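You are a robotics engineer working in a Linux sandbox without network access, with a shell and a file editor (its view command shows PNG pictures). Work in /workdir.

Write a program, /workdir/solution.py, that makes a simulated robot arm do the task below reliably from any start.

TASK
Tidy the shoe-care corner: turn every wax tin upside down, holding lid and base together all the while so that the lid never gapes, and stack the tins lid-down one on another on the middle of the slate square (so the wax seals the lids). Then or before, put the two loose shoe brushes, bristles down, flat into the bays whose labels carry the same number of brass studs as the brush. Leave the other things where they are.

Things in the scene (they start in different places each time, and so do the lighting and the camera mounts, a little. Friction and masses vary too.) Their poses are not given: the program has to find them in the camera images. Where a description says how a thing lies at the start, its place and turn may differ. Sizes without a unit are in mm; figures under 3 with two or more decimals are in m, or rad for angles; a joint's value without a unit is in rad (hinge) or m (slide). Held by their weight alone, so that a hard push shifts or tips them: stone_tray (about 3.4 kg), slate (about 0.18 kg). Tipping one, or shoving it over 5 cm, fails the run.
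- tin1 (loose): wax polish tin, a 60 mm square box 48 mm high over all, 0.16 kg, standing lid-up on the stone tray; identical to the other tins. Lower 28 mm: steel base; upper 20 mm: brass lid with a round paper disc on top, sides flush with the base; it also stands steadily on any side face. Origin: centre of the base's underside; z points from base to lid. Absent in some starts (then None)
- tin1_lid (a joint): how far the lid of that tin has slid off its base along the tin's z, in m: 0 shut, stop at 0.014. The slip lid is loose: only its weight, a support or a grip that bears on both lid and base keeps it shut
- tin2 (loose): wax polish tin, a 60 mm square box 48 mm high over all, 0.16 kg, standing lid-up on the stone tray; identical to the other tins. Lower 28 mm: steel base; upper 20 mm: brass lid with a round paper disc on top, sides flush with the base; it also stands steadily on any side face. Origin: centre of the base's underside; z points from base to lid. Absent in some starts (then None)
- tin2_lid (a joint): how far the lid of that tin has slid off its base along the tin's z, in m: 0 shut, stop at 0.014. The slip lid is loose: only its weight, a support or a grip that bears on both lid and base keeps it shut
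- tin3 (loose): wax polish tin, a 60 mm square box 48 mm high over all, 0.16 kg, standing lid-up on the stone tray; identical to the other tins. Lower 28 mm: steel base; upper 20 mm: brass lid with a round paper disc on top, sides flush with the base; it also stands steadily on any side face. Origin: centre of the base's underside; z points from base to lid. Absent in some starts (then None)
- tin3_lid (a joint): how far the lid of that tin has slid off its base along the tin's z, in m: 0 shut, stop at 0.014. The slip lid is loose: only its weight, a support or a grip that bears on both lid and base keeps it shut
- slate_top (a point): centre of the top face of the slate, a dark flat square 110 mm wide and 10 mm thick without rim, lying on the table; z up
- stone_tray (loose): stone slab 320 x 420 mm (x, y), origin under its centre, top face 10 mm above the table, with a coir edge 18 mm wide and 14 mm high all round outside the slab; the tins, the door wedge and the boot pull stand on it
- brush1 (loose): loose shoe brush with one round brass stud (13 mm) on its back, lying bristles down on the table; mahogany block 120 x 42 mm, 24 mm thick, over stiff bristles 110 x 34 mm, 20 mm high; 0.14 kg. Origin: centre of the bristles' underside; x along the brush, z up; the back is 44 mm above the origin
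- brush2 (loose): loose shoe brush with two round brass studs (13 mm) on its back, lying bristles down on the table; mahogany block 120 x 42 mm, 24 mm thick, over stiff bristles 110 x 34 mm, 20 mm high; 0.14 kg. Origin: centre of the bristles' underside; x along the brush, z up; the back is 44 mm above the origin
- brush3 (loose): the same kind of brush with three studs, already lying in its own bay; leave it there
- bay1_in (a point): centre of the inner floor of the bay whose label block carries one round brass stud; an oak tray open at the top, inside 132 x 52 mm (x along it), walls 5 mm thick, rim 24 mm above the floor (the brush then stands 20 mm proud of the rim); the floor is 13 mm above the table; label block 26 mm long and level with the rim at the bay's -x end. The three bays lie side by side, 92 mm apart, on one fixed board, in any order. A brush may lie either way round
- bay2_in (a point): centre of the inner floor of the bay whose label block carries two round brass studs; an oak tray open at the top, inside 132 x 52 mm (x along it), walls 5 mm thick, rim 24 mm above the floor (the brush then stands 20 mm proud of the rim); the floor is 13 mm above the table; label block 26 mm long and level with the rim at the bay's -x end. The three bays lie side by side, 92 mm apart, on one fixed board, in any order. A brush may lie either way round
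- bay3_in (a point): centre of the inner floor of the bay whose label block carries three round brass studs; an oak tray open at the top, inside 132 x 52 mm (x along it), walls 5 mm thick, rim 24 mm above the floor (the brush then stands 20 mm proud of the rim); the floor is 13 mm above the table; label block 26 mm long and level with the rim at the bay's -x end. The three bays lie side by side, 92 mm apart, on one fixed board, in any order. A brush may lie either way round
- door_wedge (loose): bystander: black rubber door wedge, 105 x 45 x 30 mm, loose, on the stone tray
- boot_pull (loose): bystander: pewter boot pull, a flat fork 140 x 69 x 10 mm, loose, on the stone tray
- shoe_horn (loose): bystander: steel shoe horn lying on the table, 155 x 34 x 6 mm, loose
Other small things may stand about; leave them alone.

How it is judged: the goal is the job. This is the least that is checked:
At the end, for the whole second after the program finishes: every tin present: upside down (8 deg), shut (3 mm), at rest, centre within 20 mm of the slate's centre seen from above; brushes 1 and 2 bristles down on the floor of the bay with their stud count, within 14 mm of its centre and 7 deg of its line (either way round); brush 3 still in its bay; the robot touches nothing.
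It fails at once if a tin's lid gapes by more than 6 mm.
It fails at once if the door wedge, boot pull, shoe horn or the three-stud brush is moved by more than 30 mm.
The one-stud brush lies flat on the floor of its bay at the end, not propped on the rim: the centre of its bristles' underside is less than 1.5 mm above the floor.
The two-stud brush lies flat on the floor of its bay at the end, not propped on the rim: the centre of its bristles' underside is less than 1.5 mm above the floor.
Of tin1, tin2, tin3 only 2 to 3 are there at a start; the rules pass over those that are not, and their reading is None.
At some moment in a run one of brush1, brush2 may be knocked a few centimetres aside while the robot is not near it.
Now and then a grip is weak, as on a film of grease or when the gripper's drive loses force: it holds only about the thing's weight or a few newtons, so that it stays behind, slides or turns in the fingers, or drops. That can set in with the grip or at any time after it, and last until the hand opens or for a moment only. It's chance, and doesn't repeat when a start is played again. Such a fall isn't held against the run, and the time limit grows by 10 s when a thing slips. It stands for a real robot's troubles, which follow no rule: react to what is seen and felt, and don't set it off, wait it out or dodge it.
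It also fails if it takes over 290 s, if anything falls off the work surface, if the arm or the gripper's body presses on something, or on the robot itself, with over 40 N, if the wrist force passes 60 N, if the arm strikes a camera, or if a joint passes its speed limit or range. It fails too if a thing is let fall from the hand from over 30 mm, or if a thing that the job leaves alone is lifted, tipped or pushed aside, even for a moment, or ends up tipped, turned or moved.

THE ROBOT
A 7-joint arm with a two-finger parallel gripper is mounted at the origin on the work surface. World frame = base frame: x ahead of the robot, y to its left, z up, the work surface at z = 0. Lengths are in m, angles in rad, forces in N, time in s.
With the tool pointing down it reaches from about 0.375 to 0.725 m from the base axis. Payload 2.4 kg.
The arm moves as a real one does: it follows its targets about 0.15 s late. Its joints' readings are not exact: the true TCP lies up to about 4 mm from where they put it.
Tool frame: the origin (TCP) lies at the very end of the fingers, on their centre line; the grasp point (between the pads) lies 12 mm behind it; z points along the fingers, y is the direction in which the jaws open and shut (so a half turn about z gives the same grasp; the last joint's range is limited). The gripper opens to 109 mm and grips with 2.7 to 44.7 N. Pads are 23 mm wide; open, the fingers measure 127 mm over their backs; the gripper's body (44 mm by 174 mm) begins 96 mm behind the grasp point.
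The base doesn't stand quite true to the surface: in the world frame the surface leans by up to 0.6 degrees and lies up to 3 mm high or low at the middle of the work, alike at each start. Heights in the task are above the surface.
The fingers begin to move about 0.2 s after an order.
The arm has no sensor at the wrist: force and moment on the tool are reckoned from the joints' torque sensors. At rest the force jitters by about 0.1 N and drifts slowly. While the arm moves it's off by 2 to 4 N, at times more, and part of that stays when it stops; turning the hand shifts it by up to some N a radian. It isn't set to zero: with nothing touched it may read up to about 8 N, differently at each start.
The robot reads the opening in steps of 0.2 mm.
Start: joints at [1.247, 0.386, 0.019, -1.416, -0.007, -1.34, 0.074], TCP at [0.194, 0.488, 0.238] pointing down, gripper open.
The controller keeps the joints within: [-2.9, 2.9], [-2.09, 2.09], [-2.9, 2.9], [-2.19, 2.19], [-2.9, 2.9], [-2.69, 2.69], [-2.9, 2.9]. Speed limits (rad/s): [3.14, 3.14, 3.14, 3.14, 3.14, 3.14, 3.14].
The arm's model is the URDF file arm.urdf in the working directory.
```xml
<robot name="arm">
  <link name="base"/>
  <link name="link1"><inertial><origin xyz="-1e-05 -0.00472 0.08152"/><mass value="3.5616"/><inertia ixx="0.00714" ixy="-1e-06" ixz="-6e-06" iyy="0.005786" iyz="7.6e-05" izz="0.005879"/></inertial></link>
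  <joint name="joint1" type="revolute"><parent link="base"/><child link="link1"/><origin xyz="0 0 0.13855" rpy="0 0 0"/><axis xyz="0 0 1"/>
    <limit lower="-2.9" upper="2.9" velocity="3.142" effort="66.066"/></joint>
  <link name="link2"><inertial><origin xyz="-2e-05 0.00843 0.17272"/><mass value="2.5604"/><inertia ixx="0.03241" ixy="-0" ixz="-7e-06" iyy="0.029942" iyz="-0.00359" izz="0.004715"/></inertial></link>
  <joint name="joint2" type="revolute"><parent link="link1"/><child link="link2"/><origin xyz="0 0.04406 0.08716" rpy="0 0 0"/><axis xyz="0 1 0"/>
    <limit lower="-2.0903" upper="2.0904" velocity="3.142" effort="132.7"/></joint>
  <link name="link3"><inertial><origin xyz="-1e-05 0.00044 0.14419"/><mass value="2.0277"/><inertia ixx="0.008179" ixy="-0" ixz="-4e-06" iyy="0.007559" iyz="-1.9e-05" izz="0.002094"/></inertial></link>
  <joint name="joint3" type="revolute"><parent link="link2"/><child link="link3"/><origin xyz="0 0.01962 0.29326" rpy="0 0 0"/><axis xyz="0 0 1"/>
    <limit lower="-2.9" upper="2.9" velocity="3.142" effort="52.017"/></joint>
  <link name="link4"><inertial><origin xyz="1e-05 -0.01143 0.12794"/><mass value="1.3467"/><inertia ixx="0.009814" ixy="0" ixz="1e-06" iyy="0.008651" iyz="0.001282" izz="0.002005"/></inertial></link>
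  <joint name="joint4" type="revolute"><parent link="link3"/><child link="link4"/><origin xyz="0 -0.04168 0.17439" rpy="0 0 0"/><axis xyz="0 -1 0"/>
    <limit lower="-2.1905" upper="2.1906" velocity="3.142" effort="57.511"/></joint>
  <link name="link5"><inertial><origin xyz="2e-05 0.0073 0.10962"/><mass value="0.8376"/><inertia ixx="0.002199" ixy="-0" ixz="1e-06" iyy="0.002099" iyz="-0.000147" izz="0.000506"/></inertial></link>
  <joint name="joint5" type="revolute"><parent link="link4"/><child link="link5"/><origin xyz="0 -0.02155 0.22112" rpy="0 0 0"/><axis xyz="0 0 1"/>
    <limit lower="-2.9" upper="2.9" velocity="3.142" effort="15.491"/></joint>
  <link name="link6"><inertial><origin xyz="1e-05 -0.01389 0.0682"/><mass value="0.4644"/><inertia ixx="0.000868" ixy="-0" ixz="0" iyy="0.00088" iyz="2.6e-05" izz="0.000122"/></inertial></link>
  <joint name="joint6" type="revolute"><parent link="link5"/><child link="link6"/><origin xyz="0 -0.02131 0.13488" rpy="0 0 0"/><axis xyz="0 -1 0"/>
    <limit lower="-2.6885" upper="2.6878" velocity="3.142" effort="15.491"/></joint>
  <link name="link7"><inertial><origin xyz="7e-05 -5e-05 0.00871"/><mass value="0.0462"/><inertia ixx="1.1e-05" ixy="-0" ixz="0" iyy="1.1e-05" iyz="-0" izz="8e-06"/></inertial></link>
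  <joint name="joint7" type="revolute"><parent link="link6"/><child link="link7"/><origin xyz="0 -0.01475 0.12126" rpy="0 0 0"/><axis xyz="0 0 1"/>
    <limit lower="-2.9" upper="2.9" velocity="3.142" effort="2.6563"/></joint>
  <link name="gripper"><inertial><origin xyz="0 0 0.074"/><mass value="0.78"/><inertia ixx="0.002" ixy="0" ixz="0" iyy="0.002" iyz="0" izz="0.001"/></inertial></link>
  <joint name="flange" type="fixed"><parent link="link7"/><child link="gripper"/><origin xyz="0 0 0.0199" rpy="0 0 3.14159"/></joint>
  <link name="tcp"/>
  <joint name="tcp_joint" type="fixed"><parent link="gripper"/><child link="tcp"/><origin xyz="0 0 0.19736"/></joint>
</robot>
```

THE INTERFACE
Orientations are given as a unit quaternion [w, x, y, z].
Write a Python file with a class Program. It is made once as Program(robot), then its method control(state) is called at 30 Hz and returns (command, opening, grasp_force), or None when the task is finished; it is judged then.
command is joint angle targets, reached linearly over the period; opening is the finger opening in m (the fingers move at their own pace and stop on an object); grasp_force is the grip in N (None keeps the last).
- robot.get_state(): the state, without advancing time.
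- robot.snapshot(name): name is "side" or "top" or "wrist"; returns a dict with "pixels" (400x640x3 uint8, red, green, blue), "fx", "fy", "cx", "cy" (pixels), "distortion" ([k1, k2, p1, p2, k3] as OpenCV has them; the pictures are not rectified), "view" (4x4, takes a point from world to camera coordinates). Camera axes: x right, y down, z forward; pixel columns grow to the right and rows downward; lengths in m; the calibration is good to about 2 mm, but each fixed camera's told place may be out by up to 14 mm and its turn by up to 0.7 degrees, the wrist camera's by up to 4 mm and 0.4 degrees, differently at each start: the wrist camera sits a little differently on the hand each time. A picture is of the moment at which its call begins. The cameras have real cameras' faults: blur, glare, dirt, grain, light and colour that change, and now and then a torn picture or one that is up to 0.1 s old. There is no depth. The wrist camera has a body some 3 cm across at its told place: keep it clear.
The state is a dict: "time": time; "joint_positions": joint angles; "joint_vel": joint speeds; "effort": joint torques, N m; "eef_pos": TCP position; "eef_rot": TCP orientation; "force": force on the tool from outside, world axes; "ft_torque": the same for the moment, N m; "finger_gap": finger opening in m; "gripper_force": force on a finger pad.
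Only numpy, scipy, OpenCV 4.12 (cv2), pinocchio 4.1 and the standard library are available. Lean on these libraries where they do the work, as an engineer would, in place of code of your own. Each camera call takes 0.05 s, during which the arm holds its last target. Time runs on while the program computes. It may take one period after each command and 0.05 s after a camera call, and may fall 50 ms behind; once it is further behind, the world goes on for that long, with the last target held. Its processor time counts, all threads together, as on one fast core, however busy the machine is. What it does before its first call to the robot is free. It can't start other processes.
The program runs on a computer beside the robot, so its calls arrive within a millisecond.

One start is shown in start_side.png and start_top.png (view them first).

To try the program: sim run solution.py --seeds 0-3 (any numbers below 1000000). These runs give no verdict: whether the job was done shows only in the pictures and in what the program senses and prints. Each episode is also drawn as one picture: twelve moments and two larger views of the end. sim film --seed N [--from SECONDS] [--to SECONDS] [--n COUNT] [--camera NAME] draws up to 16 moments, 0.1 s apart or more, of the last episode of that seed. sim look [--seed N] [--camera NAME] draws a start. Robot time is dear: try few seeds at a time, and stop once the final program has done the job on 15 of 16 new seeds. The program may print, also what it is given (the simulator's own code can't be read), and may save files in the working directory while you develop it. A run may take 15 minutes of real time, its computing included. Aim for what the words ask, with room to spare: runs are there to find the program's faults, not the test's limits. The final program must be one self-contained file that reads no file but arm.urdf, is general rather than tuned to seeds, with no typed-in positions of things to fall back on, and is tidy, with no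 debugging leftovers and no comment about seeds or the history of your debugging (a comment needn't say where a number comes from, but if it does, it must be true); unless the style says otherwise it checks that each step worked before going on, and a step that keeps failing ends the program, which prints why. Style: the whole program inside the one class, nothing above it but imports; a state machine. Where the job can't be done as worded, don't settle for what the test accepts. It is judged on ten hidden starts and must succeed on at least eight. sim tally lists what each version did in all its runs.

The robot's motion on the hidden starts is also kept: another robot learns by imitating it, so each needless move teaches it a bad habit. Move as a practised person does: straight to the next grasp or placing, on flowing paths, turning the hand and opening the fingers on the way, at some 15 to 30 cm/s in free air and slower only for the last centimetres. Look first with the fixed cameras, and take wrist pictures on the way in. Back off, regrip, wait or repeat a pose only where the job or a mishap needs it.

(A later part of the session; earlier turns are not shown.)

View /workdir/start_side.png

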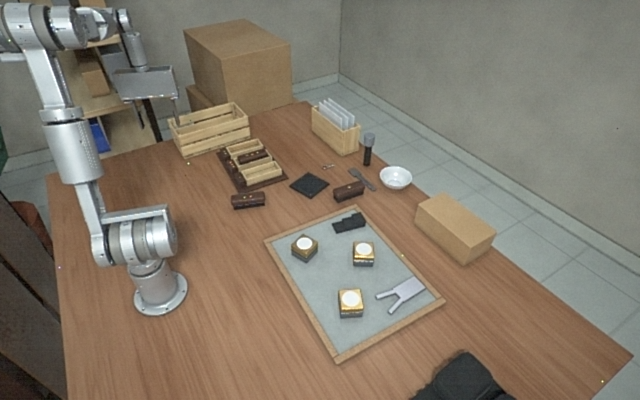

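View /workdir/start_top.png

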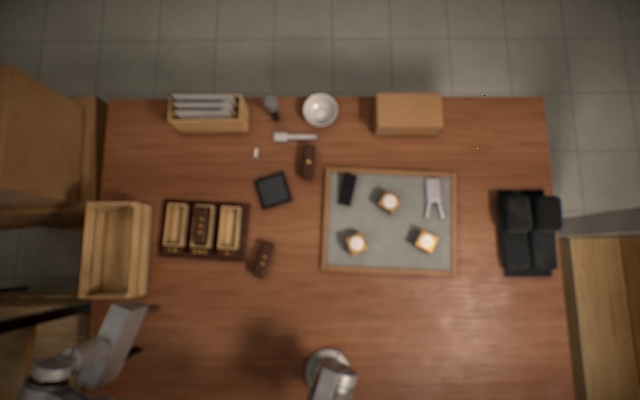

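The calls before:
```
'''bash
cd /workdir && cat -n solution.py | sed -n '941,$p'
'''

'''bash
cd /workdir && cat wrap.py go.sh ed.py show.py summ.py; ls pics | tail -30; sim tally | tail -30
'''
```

```text
   941	        return one - two if max(one, two) > 0.45 else 0.0
   942	
   943	    def count_brush_studs(self, pic, brush, pose):
   944	        brush.vote += self.stud_vote(
   945	            pic, lambda count: self.plate(0.070, 0.022, 0.044, self.MAHOGANY) + self.brush_studs(count), pose, 0.045)
   946	
   947	    def edges_of(self, thing):
   948	        """A thing's edge model. On its side a tin may be a little ajar, so there the lid alone counts."""
   949	        if thing.kind == "brush":
   950	            return self.edges["brush", 1 if thing.vote > 0 else 2]
   951	        return self.edges["lid" if thing.pitch == self.SIDEWAYS else thing.kind]
   952	
   953	    def seat_hold(self, pic):
   954	        """Measure how far the newly gripped thing stands along the heading from where it was thought to."""
   955	        hold, lean = self.hold, self.job.lean
   956	        along, shift = np.array([np.cos(lean), np.sin(lean), 0.0]), [0.0]
   957	        for stride in (3.5, 1.5):
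   958	            shift, share, _ = self.fit_edges(pic, self.edges_of(self.job.thing), lambda p: pic.tool @ self.held_pose(p[0] * along),
   959	                                             shift, [0.004], 8, stride)
   960	        if share < 0.5:
   961	            return 0.0
   962	        hold.slip = shift[0] * along
   963	        return shift[0]
   964	
   965	    def fit_hold(self, pic, edges, slip, strides):
   966	        """Fit the held thing's slip, which is mostly downward, from a guess. Returns the merit and the slip."""
   967	        x, z = -pic.tool[2, [0, 2]] if self.hold.sagged is None else self.hold.sagged
   968	        axes, change = np.array([[x, -z, 0], [z, x, 0], [0, 0, 1]]), np.zeros(3)
   969	        for stride in strides:
   970	            change, share, count = self.fit_edges(pic, edges, lambda p: pic.tool @ self.held_pose(slip + axes @ p),
   971	                                                  change, np.array([0.0015, 0.0005, 0.008]) * stride, 8, stride)
   972	        slip = slip + axes @ change
   973	        if self.job.thing.kind == "tin" and not self.lid_agrees(pic, pic.tool @ self.held_pose(slip)):
   974	            share = 0.0
   975	        return share * min(1.0, count / 16), slip
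   976	
   977	    def follow_hold(self, pic):
   978	        """Whether the held thing is seen where expected in the hand. After a lapse of the grip it may be lower."""
   979	        hold, edges = self.hold, self.edges_of(self.job.thing)
   980	        merit, slip = self.fit_hold(pic, edges, hold.slip, (1.7,) if hold.sagged is None else (3.0, 1.7))
   981	        before, after = (self.project(pic, self.apply(pic.tool @ self.held_pose(s), edges[0])) for s in (hold.slip, slip))
   982	        moved = np.median(np.linalg.norm(after - before, axis=1))
   983	        if hold.sagged is None:
   984	            return merit > 0.55 and moved < 8
   985	        if merit > 0.75 and moved < 18:
   986	            if abs(slip[2] - hold.slip[2]) < 0.02:  # So small a turn is not told apart from a shift.
   987	                slip[2] = hold.slip[2]
   988	            hold.slip, hold.sagged = slip, None
   989	            return True
   990	        return False
   991	
   992	    def refit_hold(self, pic):
   993	        """Search for the held thing well lower or turned in the hand. Returns whether it is found."""
   994	        thing, hold = self.job.thing, self.hold
   995	        edges = self.edges["tin"] if thing.kind == "tin" else self.edges_of(thing)
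   996	        down = -pic.tool[2, [0, 2]] if hold.sagged is None else hold.sagged
   997	        fits = [self.fit_hold(pic, edges, hold.slip + [*(drop * down), turn], (4.0, 3.0, 1.7))
   998	                for drop in np.arange(0, 0.031, 0.0075) for turn in np.radians([0, -12, 12, -25, 25, -45, 45])]
   999	        merit, slip = max(fits, key=lambda f: f[0] - 0.3 * abs(f[1][2] - hold.slip[2]))
  1000	        if merit > 0.7:
  1001	            hold.slip, hold.sagged = slip, None
  1002	        return merit > 0.7
  1003	
  1004	    def identify(self, pic, thing):
  1005	        """Search a wrist picture for a stray thing in every way that it may lie. Returns whether it is found."""
  1006	        centre, clear = thing.at[:2], self.shifted(pic, np.zeros(2))
  1007	        self.cover_others(clear, thing)
  1008	        self.cover(clear, self.brush_faces(3), self.bay_pose(self.taken_slot), 3)
  1009	        found = []
  1010	        if thing.kind == "brush":
  1011	            for slot in (-1, 0, 1):
  1012	                self.cover(clear, self.label_faces(1), self.label_pose(slot), 6)
  1013	            for z in (0.0, 0.010, 0.020, 0.037):
  1014	                for (x, y, yaw), edges in self.spot_brush(clear, thing, z, 0.13, False):
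  1015	                    xy = np.array([x, y])
  1016	                    for turn in (0.0, -0.15, 0.15) * int(z == self.support(xy) or self.on_board(xy, 0.06)):
  1017	                        at, share, _ = self.fit_thing(pic, edges, np.r_[xy, z, yaw + turn], 0.0, 1.2)
  1018	                        found.append((share + 0.1, at, 0.0))
  1019	        else:
  1020	            places = [(clear, centre, 0.13, None)]
  1021	            if any(t.done for t in self.tins):
  1022	                places.append((pic, self.slate.at[:2], 0.035, self.stack_top()))
  1023	            lying = (((0.058, 0.058), [(self.UPRIGHT, 0.0), (self.LID_DOWN, 0.0)]),
  1024	                     ((0.047, 0.058), [(self.SIDEWAYS, 0.0), (self.SIDEWAYS, np.pi)]))
  1025	            for (view, middle, reach, floor), (size, ways) in itertools.product(places, lying):
  1026	                height = self.centre_height("tin", ways[0][0])
  1027	                guesses = self.rectangles(view, size, (floor or 0.007) + 2 * height, middle, reach, 5)
  1028	                for (x, y, yaw), (pitch, turn) in itertools.product(guesses, ways):
  1029	                    z = (floor or self.support(np.array([x, y]))) + height
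  1030	                    at, share, count = self.fit_thing(view, self.edges["tin"], np.r_[x, y, z, yaw + turn], pitch, 1.2)
  1031	                    pose = self.frame(*at, pitch)
  1032	                    if count > 30 and self.lid_agrees(view, pose):
  1033	                        found.append((share + 0.3 * min(self.lid_contrast(view, pose), 0.4), at, pitch))
  1034	        share, at, pitch = max(found, key=lambda f: f[0], default=(0.0, None, None))
  1035	        if share < 0.6:
  1036	            return False
  1037	        thing.at, thing.pitch, thing.known = at, pitch, True
  1038	        thing.sightings.clear()
  1039	        return True
  1040	
  1041	    def find_stray(self, thing):
  1042	        """Ask the fixed cameras where a stray thing may be. Returns whether they have a place to offer."""
  1043	        pics = self.fixed_pictures()
  1044	        for pic in pics:
  1045	            self.cover_others(pic, thing)
  1046	        if thing.kind == "brush":
  1047	            found = self.find_brushes(pics, 3)
  1048	        else:
  1049	            found = [candidate for pitch, period in ((self.UPRIGHT, 90), (self.SIDEWAYS, 360), (self.LID_DOWN, 90))
  1050	                     for ground in (self.STONE, self.TABLE)
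  1051	                     for candidate in self.find(pics, self.faces["tin"], self.frame(z=0.035, pitch=pitch),
  1052	                                                np.radians(range(0, period, 30)), 0.005, ground, 3, thing.at[:2], 0.3)]
  1053	        for score, at, _ in sorted(found, key=lambda f: -f[0]):
  1054	            now, before = ([self.overhead(pic, at[:2], 0.03, 12, 0.004)[0] for pic in p] for p in (pics, self.first_pictures))
  1055	            alike = max(cv2.matchTemplate(a, b, cv2.TM_CCOEFF_NORMED)[0, 0] for a, b in zip(now, before))
  1056	            if score > 0.2 and (alike < 0.8 or np.linalg.norm(at[:2] - thing.home) < 0.03):
  1057	                thing.at[:2] = at[:2]
  1058	                return True
  1059	        return False
  1060	
  1061	    def cover_others(self, pic, thing):
  1062	        for other in self.tins + self.brushes:
  1063	            if other is not thing:
  1064	                self.cover(pic, self.faces["tin"] if other.kind == "tin" else self.brush_faces(1), self.pose_of(other), 2)
  1065	
  1066	    # ----------------------------------------------------------- fixed cameras
  1067	
  1068	    def still(self, camera, count=3):
  1069	        """A camera's calibration, and the median of some of its pictures, free of grain and tears."""
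  1070	        shots = [self.robot.snapshot(camera) for _ in range(count)]
  1071	        return shots[0], np.median([shot["pixels"] for shot in shots], axis=0).astype(np.uint8)
  1072	
  1073	    def fixed_pictures(self, count=3):
  1074	        stills = [self.still(camera, count) for camera in ("top", "side")]
  1075	        return [self.shifted(self.picture(shot, pixels, shot["view"]), shift)
  1076	                for (shot, pixels), shift in zip(stills, self.camera_shifts)]
  1077	
  1078	    def cover(self, pic, faces, pose, grow=0):
  1079	        """Mark what a shape hides in a picture."""
  1080	        for corners, _ in faces:
  1081	            polygon = np.int32(self.project(pic, self.apply(pose, corners)).round())
  1082	            cv2.fillConvexPoly(pic.hidden, polygon, 255)
  1083	            if grow:
  1084	                cv2.polylines(pic.hidden, [polygon], True, 255, 2 * grow)
  1085	
  1086	    @staticmethod
  1087	    def grid(centre, reach, cell):
  1088	        """The x, y of the cells that search() scores."""
  1089	        n = round(reach / cell)
  1090	        return centre + (np.dstack(np.meshgrid(*[np.arange(2 * n + 1)] * 2)) - n) * cell
  1091	
  1092	    def on_board(self, xy, margin=0.0):
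  1093	        turn = self.frame(yaw=self.board.at[3])[:2, :2]
  1094	        return np.all(np.abs((xy - self.board.at[:2]) @ turn + [0.013, 0]) < np.array([0.094, 0.138]) + margin, axis=-1)
  1095	
  1096	    def on_tray(self, xy, margin=0.0):
  1097	        turn = self.frame(yaw=self.tray[2])[:2, :2]
  1098	        return np.all(np.abs((xy - self.tray[:2]) @ turn) < np.array([0.160, 0.210]) + margin, axis=-1)
  1099	
  1100	    def find(self, pics, faces, rest, yaws, cell, ground, count=1, centre=None, reach=0.56, slack=0.012,
  1101	             allowed=None, margin=0.012):
  1102	        """The best places of a shape by both fixed cameras, which may disagree by slack.
  1103	
  1104	        Returns a list of (score, [x, y, yaw], each camera's own x, y), best first.
  1105	        """
  1106	        centre = np.array([np.mean(self.WORK_RING), 0.0]) if centre is None else centre
  1107	        xy, give = self.grid(centre, reach, cell), round(slack / cell)
  1108	        scores = [self.search(pic, faces, rest, yaws, centre, reach, cell, ground, margin) for pic in pics]
  1109	        kernel = cv2.getStructuringElement(cv2.MORPH_ELLIPSE, (2 * give + 1, 2 * give + 1))
  1110	        joint = np.array([(top + cv2.dilate(side, kernel)) / 2 for top, side in zip(*scores)])
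  1111	        radius = np.linalg.norm(xy, axis=2)
  1112	        joint *= (radius > self.WORK_RING[0]) & (radius < self.WORK_RING[1])
  1113	        if allowed is not None:
  1114	            joint *= allowed(xy)
  1115	        found = []
  1116	        for _ in range(count):
  1117	            k, row, column = np.unravel_index(joint.argmax(), joint.shape)
  1118	            distance = np.linalg.norm(xy - xy[row, column], axis=2)
  1119	            other = xy.reshape(-1, 2)[np.where(distance <= slack + cell, scores[1][k], -1).argmax()]
  1120	            found.append((float(joint.max()), np.r_[(xy[row, column] + other) / 2, yaws[k]], (xy[row, column], other)))
  1121	            joint[:, distance < 0.075] = 0
  1122	        return found
  1123	
  1124	    def shifted(self, pic, shift):
  1125	        """A picture whose camera is taken to stand shift (x, y) further."""
  1126	        moved = copy.copy(pic)
  1127	        moved.view, moved.eye = pic.view @ self.frame(*-shift), pic.eye + [*shift, 0]
  1128	        moved.hidden = pic.hidden.copy()
  1129	        return moved
  1130	
  1131	    def find_fixtures(self, pics):
  1132	        """Find tray, slate, board and wedge, and bring the two fixed cameras into agreement."""
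  1133	        flat, fan = np.eye(4), np.radians(np.arange(-9, 10, 3))
  1134	        tray = self.find(pics, self.faces["tray"], flat, np.radians(range(0, 180, 10)), 0.014, self.TABLE, slack=0.04)
  1135	        self.tray = tray[0][1]
  1136	        slate = self.find(pics, self.faces["slate"], flat, np.radians(range(0, 90, 15)), 0.007, self.TABLE,
  1137	                          slack=0.045, allowed=lambda xy: ~self.on_tray(xy, 0.04))
  1138	        slate = self.find(pics, self.faces["slate"], flat, slate[0][1][2] + fan, 0.003, self.TABLE,
  1139	                          centre=slate[0][1][:2], reach=0.04, slack=0.045)[0]
  1140	        self.camera_shifts = [slate[1][:2] - own for own in slate[2]]
  1141	        pics = [self.shifted(pic, shift) for pic, shift in zip(pics, self.camera_shifts)]
  1142	        self.tray = self.find(pics, self.faces["tray"], flat, self.tray[2] + fan, 0.005, self.TABLE,
  1143	                              centre=self.tray[:2], reach=0.03)[0][1]
  1144	        rough = self.find(pics, self.board_faces([]), flat, np.radians(range(-180, 180, 12)), 0.010, self.TABLE,
  1145	                          count=2, allowed=lambda xy: ~self.on_tray(xy, 0.08))
  1146	        boards = [(self.find(pics, self.board_faces([slot]), flat, guess[2] + fan, 0.005, self.TABLE,
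  1147	                             centre=guess[:2], reach=0.02)[0], slot) for _, guess, _ in rough for slot in (-1, 0, 1)]
  1148	        board, self.taken_slot = max(boards, key=lambda b: b[0][0])
  1149	        self.wedge = self.find(pics, self.faces["wedge"], self.frame(z=0.010), np.radians(range(0, 180, 20)), 0.007,
  1150	                               self.STONE, centre=self.tray[:2], reach=0.25, allowed=self.on_tray)[0][1]
  1151	        self.slate, self.board = self.thing("slate", slate[1]), self.thing("board", board[1])
  1152	        return min(tray[0][0], slate[0], board[0]) > 0.3
  1153	
  1154	    def find_tins(self, pics):
  1155	        """Candidates for tins standing lid-up on the tray."""
  1156	        return self.find(pics, self.faces["tin"], self.frame(z=0.034), np.radians(range(0, 90, 10)), 0.003,
  1157	                         self.STONE, 3, self.tray[:2], 0.25, allowed=lambda xy: self.on_tray(xy, -0.01), margin=0.008)
  1158	
  1159	    def find_brushes(self, pics, count):
  1160	        """Candidates for brushes lying on the table."""
  1161	        pics = [self.shifted(pic, np.zeros(2)) for pic in pics]
  1162	        for pic in pics:
  1163	            self.cover(pic, self.faces["tray"], self.frame(*self.tray[:2], 0, self.tray[2]), 1)
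  1164	            self.cover(pic, self.faces["slate"], self.pose_of(self.slate), 1)
  1165	            self.cover(pic, self.board_faces([]), self.pose_of(self.board), 1)
< truncated lines 226-325 >
...def build_shapes(self):
  1266	        self.faces = {
  1267	            "tin": self.tin_faces(),
  1268	            "slate": self.block(0.110, 0.110, 0.0, 0.010, self.SLATE),
  1269	            "tray": self.block(0.356, 0.456, 0.0, 0.012, self.COIR) + self.plate(0.320, 0.420, 0.012, self.STONE),
  1270	            "wedge": self.block(0.105, 0.045, 0.0, 0.020, self.BRISTLE),
  1271	        }
  1272	        self.corners = {
  1273	            "tin": np.array([(x, y, z) for x in (-0.03, 0.03) for y in (-0.03, 0, 0.03) for z in (-0.024, 0.024)]),
  1274	            "brush": np.array([(x, y, 0) for x in np.linspace(-0.06, 0.06, 4) for y in (-0.021, 0.021)]),
  1275	        }
  1276	        tin = self.tin_faces(0.0009)
  1277	        base = self.outline(tin[:5], 0.007, solid=True)
  1278	        lid = np.hstack([self.outline(tin[5:10], 0.004, True, (0, 0, 1)), self.outline(tin[10:], 0.005, False, (0, 0, -1))])
  1279	        bay = np.hstack([self.outline(self.block(0.142, 0.062, 0.009, 0.037, self.OAK), 0.007, True, (1, 0, 0)),
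  1280	                         self.outline(self.plate(0.132, 0.052, 0.037, None), 0.012, False, (-1, 0, 0))])
  1281	        bays = [bay.copy() for _ in range(3)]
  1282	        for slot, edges in zip((-1, 0, 1), bays):
  1283	            edges[0, :, 1] += slot * self.BAY_PITCH
  1284	        self.edges = {
  1285	            "lid": lid,
  1286	            "tin": np.hstack([base[:, base[3].any(1)], lid]),
  1287	            "slate": self.outline(self.faces["slate"], 0.008, True, (-0.3, -0.6, -0.4)),
  1288	            "board": np.hstack(bays),
  1289	        }
  1290	        for count in (1, 2):
  1291	            self.edges["brush", count] = np.hstack([self.outline(self.plate(0.119, 0.042, 0.037, None), 0.008),
  1292	                                                    self.outline(self.brush_studs(count), 0.008, False, (0.7, 0, 0.7))])
  1293	
  1294	    # ---------------------------------------------------------------- pictures
  1295	
  1296	    @staticmethod
  1297	    def tones(pixels):
  1298	        """Log brightness and two log colour ratios: a change of light only shifts these."""
  1299	        mix = np.array([[1 / 3, 1 / 3, 1 / 3], [1.5, -1.5, 0], [0, 2, -2]], np.float32)
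  1300	        return cv2.transform(cv2.log(pixels.astype(np.float32) + 20), mix)
  1301	
  1302	    def picture(self, shot, pixels, view, hidden=None):
  1303	        return SimpleNamespace(
  1304	            pixels=pixels, view=view, eye=np.linalg.inv(view)[:3, 3], lens=shot["distortion"],
  1305	            focal=np.array([shot["fx"], shot["fy"]]), centre=np.array([shot["cx"], shot["cy"]]),
  1306	            hidden=np.zeros(pixels.shape[:2], np.uint8) if hidden is None else hidden)
  1307	
  1308	    def project(self, pic, points):
  1309	        local = self.apply(pic.view, points)
  1310	        depth = np.maximum(local[..., 2], 0.02)
  1311	        x, y = np.clip(local[..., 0] / depth, -1.2, 1.2), np.clip(local[..., 1] / depth, -1.2, 1.2)
  1312	        k1, k2, p1, p2, k3 = pic.lens
  1313	        r2 = x * x + y * y
  1314	        gain = 1 + r2 * (k1 + r2 * (k2 + r2 * k3))
  1315	        return np.stack([x * gain + 2 * p1 * x * y + p2 * (r2 + 2 * x * x),
  1316	                         y * gain + 2 * p2 * x * y + p1 * (r2 + 2 * y * y)], -1) * pic.focal + pic.centre
  1317	
  1318	    @staticmethod
  1319	    def unseen(pic, uv):
  1320	        """Which image points are outside the picture or behind the hand."""
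  1321	        return cv2.remap(pic.hidden, uv.astype(np.float32), None, cv2.INTER_NEAREST,
  1322	                         borderMode=cv2.BORDER_CONSTANT, borderValue=255) > 0
  1323	
  1324	    def overhead(self, pic, centre, z, half, cell):
  1325	        """The picture's tones on a level square grid, and the cells that it doesn't show."""
  1326	        steps = np.arange(-half, half + 1) * cell
  1327	        x, y = np.meshgrid(centre[0] + steps, centre[1] + steps)
  1328	        uv = self.project(pic, np.dstack([x, y, 0 * x + z])).astype(np.float32)
  1329	        size = int(cell * pic.focal[0] / np.linalg.norm(pic.eye - [*centre, z])) | 1
  1330	        grid = cv2.remap(cv2.blur(pic.pixels, (size, size)), uv, None, cv2.INTER_LINEAR,
  1331	                         borderMode=cv2.BORDER_REPLICATE)
  1332	        return self.tones(grid), self.unseen(pic, uv)
  1333	
  1334	    def draw(self, faces, pose, eye, z, cell, ground, margin):
  1335	        """The tones that a shape at the grid's origin should have in an overhead view."""
  1336	        shown = []
  1337	        for corners, colour in faces:
  1338	            p = self.apply(pose, corners)
  1339	            if np.linalg.det([p[1] - p[0], p[2] - p[1], eye - p[0]]) > 0:
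  1340	                flat = eye[:2] + (p[:, :2] - eye[:2]) * (z - eye[2]) / (p[:, 2:] - eye[2])
  1341	                shown.append((round(p[:, 2].mean() + 1e-5, 3), flat / cell, colour))
  1342	        half = np.ceil(np.abs(np.vstack([s[1] for s in shown])).max(0) + margin / cell).astype(int)
  1343	        canvas = np.empty((6 * half[1] + 3, 6 * half[0] + 3, 3), np.uint8)
  1344	        canvas[:] = ground
  1345	        for _, flat, colour in sorted(shown, key=lambda s: s[0]):
  1346	            cv2.fillConvexPoly(canvas, np.int32((3 * (flat + half) + 1) * 16), colour, cv2.LINE_8, 4)
  1347	        return self.tones(cv2.resize(canvas, tuple(2 * half + 1), interpolation=cv2.INTER_AREA))
  1348	
  1349	    def search(self, pic, faces, rest, yaws, centre, reach, cell, ground, margin=0.012, mix=np.eye(3)):
  1350	        """Correlate a shape with a picture. Returns scores[yaw, row, column] on a grid about centre.
  1351	
  1352	        rest is the shape's pose at x = y = yaw = 0; the rows of mix are the blends of tones to compare.
  1353	        """
  1354	        corners = self.apply(rest, np.vstack([c for c, _ in faces]))
  1355	        z, n = corners[:, 2].max(), round(reach / cell)
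  1356	        half = n + int((np.linalg.norm(corners[:, :2], axis=1).max() + 2 * margin + 0.02) / cell)
  1357	        tones, unseen = self.overhead(pic, centre, z, half, cell)
  1358	        scores = np.zeros((len(yaws), 2 * n + 1, 2 * n + 1), np.float32)
  1359	        if unseen.all():
  1360	            return scores
  1361	        if unseen.any():
  1362	            tones[unseen] = np.median(tones[~unseen][::7], axis=0)
  1363	        for k, yaw in enumerate(yaws):
  1364	            turn = self.frame(yaw=yaw)[:3, :3]
  1365	            template = self.draw(faces, rest, turn.T @ (pic.eye - [*centre, 0]), z, cell, ground, margin)
  1366	            middle = n + np.array(template.shape[1::-1]) // 2
  1367	            patch = cv2.warpAffine(tones, np.c_[turn[:2, :2], half - turn[:2, :2] @ middle], tuple(2 * middle + 1),
  1368	                                   flags=cv2.INTER_LINEAR | cv2.WARP_INVERSE_MAP, borderMode=cv2.BORDER_REPLICATE)
  1369	            # A striped extra channel sets a floor under the contrast, so that bare wood grain scores low.
  1370	            stripes = np.full(patch.shape[:2], 0.1, np.float32)
  1371	            stripes[::2] = -0.1
  1372	            match = cv2.matchTemplate(np.dstack([cv2.transform(patch, mix), stripes]),
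  1373	                                      np.dstack([cv2.transform(template, mix), 0 * template[..., 0]]),
  1374	                                      cv2.TM_CCOEFF_NORMED)
  1375	            scores[k] = cv2.warpAffine(match, np.c_[turn[:2, :2], n - turn[:2, :2] @ [n, n]], match.shape)
  1376	        return scores * (np.hypot(*np.ogrid[-n:n + 1, -n:n + 1]) <= n + 0.5)
  1377	
  1378	    def best_match(self, pic, faces, rest, yaws, centre, reach, cell, ground, margin=0.012):
  1379	        """The best score of a search, and the x, y, yaw at which it lies."""
  1380	        scores = self.search(pic, faces, rest, yaws, centre, reach, cell, ground, margin)
  1381	        k, row, column = np.unravel_index(scores.argmax(), scores.shape)
  1382	        xy = centre + (np.array([column, row]) - scores.shape[1] // 2) * cell
  1383	        return float(scores.max()), np.r_[xy, yaws[k]]
  1384	
  1385	    def rectangles(self, pic, size, z, centre, reach, count):
  1386	        """The likeliest level rectangles of a size at height z, whatever their colour: x, y, yaw of each."""
  1387	        cell, yaws = 0.002, np.radians(range(0, 90 if size[0] == size[1] else 180, 6))
  1388	        length, width = (round(s / cell / 2) for s in size)
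  1389	        half = round(reach / cell) + max(length, width) + 2
  1390	        tones, unseen = self.overhead(pic, centre, z, half, cell)
  1391	        tones = cv2.GaussianBlur(tones, (0, 0), 0.8) * np.float32([1, 0.5, 0.5])
  1392	        shown = cv2.erode(np.float32(~unseen), np.ones((5, 5)))[..., None]
  1393	        dx, dy = (cv2.Sobel(tones, -1, *order, ksize=1) * shown for order in ((1, 0), (0, 1)))
  1394	        scores = []
  1395	        for yaw in yaws:
  1396	            c, s = np.float32([np.cos(yaw), np.sin(yaw)])
  1397	            turn = cv2.getRotationMatrix2D((half, half), np.degrees(yaw), 1.0)
  1398	            ends, sides = (cv2.warpAffine(np.sqrt(np.minimum(np.linalg.norm(g, axis=2), 0.3)), turn, unseen.shape)
  1399	                           for g in (c * dx + s * dy, c * dy - s * dx))
  1400	            ends, sides = cv2.blur(ends - sides, (1, 2 * width - 3)), cv2.blur(sides - ends, (2 * length - 3, 1))
  1401	            four = [np.roll(ends, length, 1), np.roll(ends, -length, 1), np.roll(sides, width, 0), np.roll(sides, -width, 0)]
  1402	            score = np.sqrt(np.maximum(four, 0)).mean(0)
  1403	            scores.append(cv2.warpAffine(score, turn, unseen.shape, flags=cv2.INTER_LINEAR | cv2.WARP_INVERSE_MAP))
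  1404	        xy = self.grid(centre, half * cell, cell)
  1405	        scores, found = np.array(scores) * (np.linalg.norm(xy - centre, axis=2) < reach), []
  1406	        for _ in range(count):
  1407	            k, row, column = np.unravel_index(scores.argmax(), scores.shape)
  1408	            found.append(np.r_[xy[row, column], yaws[k]])
  1409	            scores[:, np.linalg.norm(xy - xy[row, column], axis=2) < 0.007] = 0
  1410	        return found
  1411	
  1412	    def fit_edges(self, pic, edges, place, guess, spread, span=12, stride=1.0):
  1413	        """Refine the parameters of the pose place(parameters) by pulling model edges onto the picture's.
  1414	
  1415	        spread is the guess's standard deviation; edges are sought up to span steps of stride pixels away.
  1416	        Returns the parameters, the share of the visible model points that lie on an edge, and their number.
  1417	        """
  1418	        guess, spread = np.array(guess, float), np.array(spread, float)
  1419	        pose = place(guess)
  1420	        points = self.apply(pose, edges[0])
  1421	        ray = pic.eye - points
  1422	        facing = np.sum(edges[2:4] @ pose[:3, :3].T * ray, axis=2) > 0.08 * np.linalg.norm(ray, axis=1)
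  1423	        uv = self.project(pic, points)
  1424	        # A rounded edge between two visible faces has no sharp place in the picture.
  1425	        keep = facing[0] & ~facing[1] & ~self.unseen(pic, uv[None])[0]
  1426	        if keep.sum() < 12:
  1427	            return guess, 0.0, 0
  1428	        model, uv = edges[0][keep], uv[keep]
  1429	        along = self.project(pic, self.apply(pose, model + 0.001 * edges[1][keep])) - uv
  1430	        along /= np.linalg.norm(along, axis=1, keepdims=True) + 1e-9
  1431	        across = along[:, ::-1] * [1, -1]
  1432	        slope = np.array([np.sum((self.project(pic, self.apply(place(guess + 0.1 * d), model)) - uv) * across, 1)
  1433	                          for d in np.diag(spread)]).T / (0.1 * stride)
  1434	        offsets = np.arange(-span - 1, span + 2)
  1435	        lines = uv[:, None] + across[:, None] * offsets[:, None] * stride
  1436	        profile = self.tones(sum(
  1437	            cv2.remap(pic.pixels, np.float32(lines + s * along[:, None]), None, cv2.INTER_LINEAR,
  1438	                      borderMode=cv2.BORDER_REPLICATE).astype(np.float32) for s in (-2, 0, 2)) / 3)
  1439	        profile = cv2.GaussianBlur(profile, (5, 1), 1.0)
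  1440	        change = profile[:, 2:] - profile[:, :-2]
  1441	        inward = self.project(pic, self.apply(pose, model + 0.001 * np.cross(edges[2][keep], edges[1][keep]))) - uv
  1442	        rise = np.sign(np.sum(inward * across, axis=1))[:, None] * edges[4][keep]
  1443	        contrast = np.where(rise.any(1)[:, None], np.maximum(np.einsum("nsc,nc->ns", change, rise), 0),
  1444	                            np.linalg.norm(change * [1, 0.5, 0.5], axis=2))
  1445	        contrast[self.unseen(pic, lines[:, 1:-1])] = 0
  1446	        peak = contrast.max(1, keepdims=True)
  1447	        strength = (contrast / (peak + 0.05)) ** 2
  1448	        offsets, step = offsets[1:-1], np.zeros(len(guess))
  1449	        for width in np.r_[np.geomspace(span / 2, 2, 8), 2, 2, 2, 2]:
  1450	            weight = strength * np.exp(-0.5 * ((offsets - (slope @ step)[:, None]) / width) ** 2)
  1451	            total = weight.sum(1) + 1e-9
  1452	            trust = 0.1 * np.minimum(total, 1.5)
  1453	            step = np.linalg.solve(slope.T * trust @ slope + np.eye(len(guess)),
  1454	                                   slope.T @ (trust * (weight @ offsets) / total))
  1455	        near = np.abs(offsets - (slope @ step)[:, None]) < 1.6
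  1456	        found = (contrast * near).max(1) > np.maximum(0.04, 1.6 * np.median(contrast, axis=1))
  1457	        return guess + step * spread, float(found.mean()), int(keep.sum())
  1458	
  1459	    def fit_pads(self, shot, pixels, state):
  1460	        """The shift of the wrist camera on the hand that puts the pads where the picture shows them."""
  1461	        tool = self.tool_pose(state)
  1462	        pic = self.picture(shot, pixels, shot["view"])
  1463	        rows = []
  1464	        for side in (-1, 1):
  1465	            y = side * state["finger_gap"] / 2
  1466	            rows += [[(x, y, -0.0005), (1, 0, 0), (0, -side, 0)] for x in np.linspace(-0.009, 0.009, 12)]
  1467	            rows += [[(-0.0107, y, z), (0, 0, 1), (0, -side, 0)] for z in np.linspace(-0.024, -0.002, 14)]
  1468	            rows += [[(0.0107, y + side * d, -0.0005), (0, 1, 0), (1, 0, 0)] for d in (0.0008, 0.0013, 0.0018)]
  1469	        edges = np.array([row + [(0, 0, 0)] * 2 for row in rows], float).transpose(1, 0, 2)
  1470	        shift = np.zeros(3)
  1471	        for span in (22, 8):
  1472	            shift, share, _ = self.fit_edges(pic, edges, lambda p: tool @ self.frame(*p), shift, [0.003] * 3, span)
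  1473	        return shift, share
  1474	
  1475	    @staticmethod
  1476	    def tool_pose(state):
  1477	        pose = np.eye(4)
  1478	        pose[:3, :3] = Rotation.from_quat(state["eef_rot"], scalar_first=True).as_matrix()
  1479	        pose[:3, 3] = state["eef_pos"]
  1480	        return pose
  1481
```

```text


import pickle as _pk, os as _os, time as _tm, traceback as _tb
_Base = Program
INJECT,MISS=eval(open('inject.txt').read())
class _Rec:
    def __init__(s, r): s.r=r; s.shots=[]
    def get_state(s): return s.r.get_state()
    def snapshot(s, n):
        d=s.r.snapshot(n); s.shots.append((n,s.o.state['time'],d)); return d
class Program(_Base):
    def __init__(s, robot):
        r=_Rec(robot); r.o=s; s.L=[]; s.N=[]; s.last=None
        super().__init__(r)
    def sight(s, pic, thing, *a, **k):
        s._fit=None; s._m=[]; s._best=None
        r=super().sight(pic, thing, *a, **k)
        s.N.append(('sight',s.state['time'],thing.kind,r,max([m[0] for m in s._m[:1]],default=0),s._best,thing.at.copy(),s.lid_contrast(pic,s._best[3]) if thing.kind=='tin' and s._best else thing.vote,np.linalg.norm(pic.twist[:3]),len(s.robot.shots)-1))
        return r
    def best_match(s,*a,**k):
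        r=super().best_match(*a,**k)
        if a[6]>.0015: s._m=getattr(s,'_m',[])+[r]
        return r
    def spot_brush(s,*a,**k):
        r=super().spot_brush(*a,**k); return r
    def fit_edges(s,pic,edges,place,*a,**k):
        r=super().fit_edges(pic,edges,place,*a,**k)
        s._raw=(pic,edges,place(r[0]))
        s._fit=(r,s.project(pic,s.apply(place(r[0]),edges[0])),pic.view,place(r[0])); return r
    def follow_hold(s,pic):
        r=super().follow_hold(pic)
        s.N.append(('hold',s.state['time'],s.job.thing.kind,r,0,s._fit,s.hold.slip.copy(),int(not r),s.state['gripper_force'],len(s.robot.shots)-1)); return r
    def refit_hold(s,pic):
        r=super().refit_hold(pic); T=pic.tool@s.held_pose()
        s.N.append(('refit',s.state['time'],s.job.thing.kind,r,0,((s.hold.slip,0,0),s.project(pic,s.apply(T,s.edges_of(s.job.thing)[0]))),s.hold.slip.copy(),0,s.state['gripper_force'],len(s.robot.shots)-1)); return r
    def in_place(s,t):
        r=super().in_place(t)
        if t.kind=='brush' and s.slot_for(t) is not None: s.N.append(('job',s.state['time'],'offset',r,(s.apply(np.linalg.inv(s.bay_pose(s.slot_for(t))),t.at[:3])[:2]*1e3).round(1)))
        return r
    def place_pose(s):
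        p=super().place_pose(); k=getattr(s,'nc',-1)+(s.last=='grasp')
        return p+np.array(MISS.get(k,[0]*5))
    def seat_hold(s,pic):
        r=super().seat_hold(pic)
        s.N.append(('seat',s.state['time'],s.job.thing.kind,True,0,s._fit,s.hold.slip.copy(),0,s.state['gripper_force'],len(s.robot.shots)-1)); return r
    def identify(s,pic,thing):
        r=super().identify(pic,thing)
        ed=s.edges['tin' if thing.kind=='tin' else ('brush',1)]
        s.N.append(('ident',s.state['time'],thing.kind,r,0,((thing.at.copy(),0,0),s.project(pic,s.apply(s.pose_of(thing),ed[0]))),thing.at.copy(),thing.pitch,0,len(s.robot.shots)-1)); return r
    def fit_thing(s,*a,**k):
        r=super().fit_thing(*a,**k)
        if getattr(s,'_best',None) is None or r[1]>s._best[0][1]: s._best=s._fit
        return r
    def control(s, st):
        t=_tm.process_time()
        try: r=super().control(st)
        except Exception: print(_tb.format_exc()); r=None
        name=s.activity.__name__
        if name=='carry' and s.last=='grasp':
            s.nc=getattr(s,'nc',-1)+1; s.tc=st['time']
        if r is not None and s.hold is not None and hasattr(s,'nc') and name!='grasp':
            for k,t0,d in INJECT:
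                if k==s.nc and t0<=st['time']-s.tc<t0+d: r=(r[0],r[1],2.7)
        s.L.append((name,st,s.current(),s.opening,_tm.process_time()-t,s.joints.copy()))
        if name!=s.last and name=='approach':
            j=s.job; s.N.append(('job',st['time'],j.thing.kind,j.place,np.round(j.thing.at,3),np.degrees([j.heading,j.end_heading,j.lean]).round()))
        s.last=name
        big=np.linalg.norm(st['force'])>45
        if r is None or st['time']>280 or big:
            _os.makedirs('rec',exist_ok=True)
            f='rec/%d_%d.pkl'%(len(_os.listdir('rec')),_tm.time_ns()//1000%97)
            _pk.dump(dict(L=s.L,N=s.N,shots=[(n,t,dict(d,pixels=cv2.imencode('.jpg',d['pixels'],[1,96,cv2.IMWRITE_JPEG_SAMPLING_FACTOR,cv2.IMWRITE_JPEG_SAMPLING_FACTOR_444])[1])) for n,t,d in s.robot.shots],mount=s.mount_shift,things=[vars(t) for t in [s.slate,s.board]+s.brushes+s.tins],tray=s.tray,taken=s.taken_slot,shifts=s.camera_shifts),open(f,'wb')); print(f)
            return None
        return r
cat solution.py wrap.py > dev.py; sim run dev.py --seeds $1
class Ed:
    def __init__(s,f='solution.py'): s.f=f; s.s=open(f).read()
    def r(s,a,b,n=1):
        assert s.s.count(a)>=1,('missing',a)
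        assert n==0 or s.s.count(a)==n,('count',s.s.count(a),a)
        s.s=s.s.replace(a,b); return s
    def fn(s,name,new):
        import re
        m=re.search(r'(    @staticmethod\n)?    def %s\(.*?(?=\n    (?:def |@|# ---)|\Z)'%name,s.s,re.S); assert m,name
        s.s=s.s[:m.start()]+new.lstrip('\n')+s.s[m.end()+(0 if new else 1):]; return s
    def w(s): open(s.f,'w').write(s.s)
import sys
from util import *
R=pickle.load(open(glob.glob('rec/%s_*.pkl'%sys.argv[1])[0],'rb'))
t0,t1=(float(sys.argv[2]),float(sys.argv[3])) if len(sys.argv)>3 else (0,1e9)
print('mount',R['mount']*1e3)
ev=[];last=None
for l in R['L']:
    if l[0]!=last: ev.append((l[1]['time']-1e-4,'== %s  pos %s gap %.4f'%(l[0],l[1]['eef_pos'],l[1]['finger_gap'])))
    if l[4]>.08: ev.append((l[1]['time'],'   cpu %.2f'%l[4]))
    last=l[0]
ims={}
for n in R['N']:
    if n[0]=='job': ev.append((n[1],str(n[2:])));continue
    if n[5] is None: ev.append((n[1],'  %s %s %s'%(n[0],n[2],n[3])));continue
    (p,sh,c),uv=n[5][:2]
    ev.append((n[1],'   %s %-5s %-5s sc %.2f sh %.2f n %3d %s -> %s vote %.2f v %.2f'%(n[0],n[2],n[3],n[4],sh,c,(p*1e3).round(1),(n[6]*1e3).round(1),n[7],n[8])))
    if t0<=n[1]<=t1:
        im=ims.setdefault(n[9],cv2.imdecode(R['shots'][n[9]][2]['pixels'],1))
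        for u in uv: cv2.circle(im,(int(u[0]),int(u[1])),2,(0,255,0) if n[3] else (255,0,0),-1)
        cv2.putText(im,'%.1f'%n[1],(5,30),0,1,(0,255,255),2)
for t,e in sorted(ev,key=lambda e:e[0]):
    if t0<=t<=t1: print('%.2f'%t,e)
ims=list(ims.values());ims=ims[::max(1,-(-len(ims)//30))]
if ims: mont([cv2.resize(i,None,fx=.6,fy=.6,interpolation=cv2.INTER_AREA) for i in ims],5,'a')
import sys
from util import *
for k in sys.argv[1:]:
  for f in glob.glob('rec/%s_*.pkl'%k):
    R=pickle.load(open(f,'rb'));N=[n for n in R['N'] if n[0]!='job'];L=R['L']
    print(f,'T %.1f'%L[-1][1]['time'],'mount',(R['mount']*1e3).round(1),'slate',(R['things'][0]['at'][:3]*1e3).round(),len(R['things'][0]['sightings']),'bvote %.1f'%R['things'][1]['vote'])
    print('  fails',{k:'%d/%d'%(sum(not n[3] for n in N if n[0]=='sight' and n[2]==k),sum(1 for n in N if n[0]=='sight' and n[2]==k)) for k in('brush','board','slate','tin')},'doubts',[round(n[1],1) for n in N if n[0]=='hold' and n[7]>0],'seat',[float((n[5][0][0][0]*1e3).round(1)) for n in N if n[0]=='seat'], 'minhold %.2f'%min([n[5][0][1] for n in N if n[0]=='hold']+[1]))
    dips=[(round(l[1]['time'],2),round(l[1]['gripper_force'],1)) for l in L if l[0] in('carry','secure') and l[1]['gripper_force']<30]
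    rel=[l for a,l in zip(L,L[1:]) if l[0]=='release' and a[0]!='release']
    print('  dips',[d for a,d in zip([(0,)]+dips,dips) if d[0]-a[0]>.2],len(dips),'relz',[round(float(l[1]['eef_pos'][2])*1e3,1) for l in rel],'cpu',[(round(l[1]['time'],1),round(l[4],2)) for l in L if l[4]>.09])
    o=[n[4] for n in R['N'] if n[2]=='offset']
    print('  brush',*o,'tins',*[((t['at'][:3]-R['things'][0]['at'][:3])*1e3).round() for t in R['things'][4:]])
film_15_3.png
film_16_3.png
film_17_9.png
film_18_9.png
film_21_0.png
film_21_1.png
film_21_2.png
film_23_0.png
film_23_1.png
film_27_4.png
film_27_5.png
film_27_6.png
film_27_7.png
film_31_10.png
film_31_11.png
film_31_8.png
film_31_9.png
film_33_12.png
film_33_13.png
film_35_14.png
film_35_15.png
film_37_14.png
film_37_15.png
look_1.png
m_side0.png
m_side6.png
m_top0.png
m_top6.png
part_0_1.png
part_1_4.png
versions 1-2: 12 runs
version 3, fly.py: 1 runs, on seeds 3; peak wrist force 2 N, highest fall 0 mm, largest shift of a thing to be left alone 0 mm
version 4, dev.py: 1 runs, on seeds 3; peak wrist force 0 N, highest fall 0 mm, largest shift of a thing to be left alone 0 mm
version 5, dev.py: 1 runs, on seeds 3; peak wrist force 6 N, highest fall 0 mm, largest shift of a thing to be left alone 0 mm
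version 6, dev.py: 1 runs, on seeds 3; peak wrist force 10 N, highest fall 0 mm, largest shift of a thing to be left alone 0 mm
version 7, dev.py: 1 runs, on seeds 9; peak wrist force 8 N, highest fall 0 mm, largest shift of a thing to be left alone 0 mm
version 8, dev.py: 1 runs, on seeds 9; peak wrist force 9 N, highest fall 0 mm, largest shift of a thing to be left alone 0 mm
version 9, dev.py: 3 runs, on seeds 0-2; peak wrist force 50 N, highest fall 0 mm, largest shift of a thing to be left alone 0 mm
version 10, dev.py: 6 runs, on seeds 0-1,4-7; peak wrist force 12 N, highest fall 2 mm, largest shift of a thing to be left alone 0 mm
version 11, dev.py: 4 runs, on seeds 8-11; peak wrist force 11 N, highest fall 0 mm, largest shift of a thing to be left alone 0 mm
version 12, dev.py: 2 runs, on seeds 12-13; peak wrist force 18 N, highest fall 0 mm, largest shift of a thing to be left alone 0 mm
version 13, dev.py: 2 runs, on seeds 14-15; peak wrist force 33 N, highest fall 1 mm, largest shift of a thing to be left alone 0 mm
version 14, dev.py: 2 runs, on seeds 14-15; peak wrist force 26 N, highest fall 4 mm, largest shift of a thing to be left alone 0 mm
The program as it stands hasn't run.
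```

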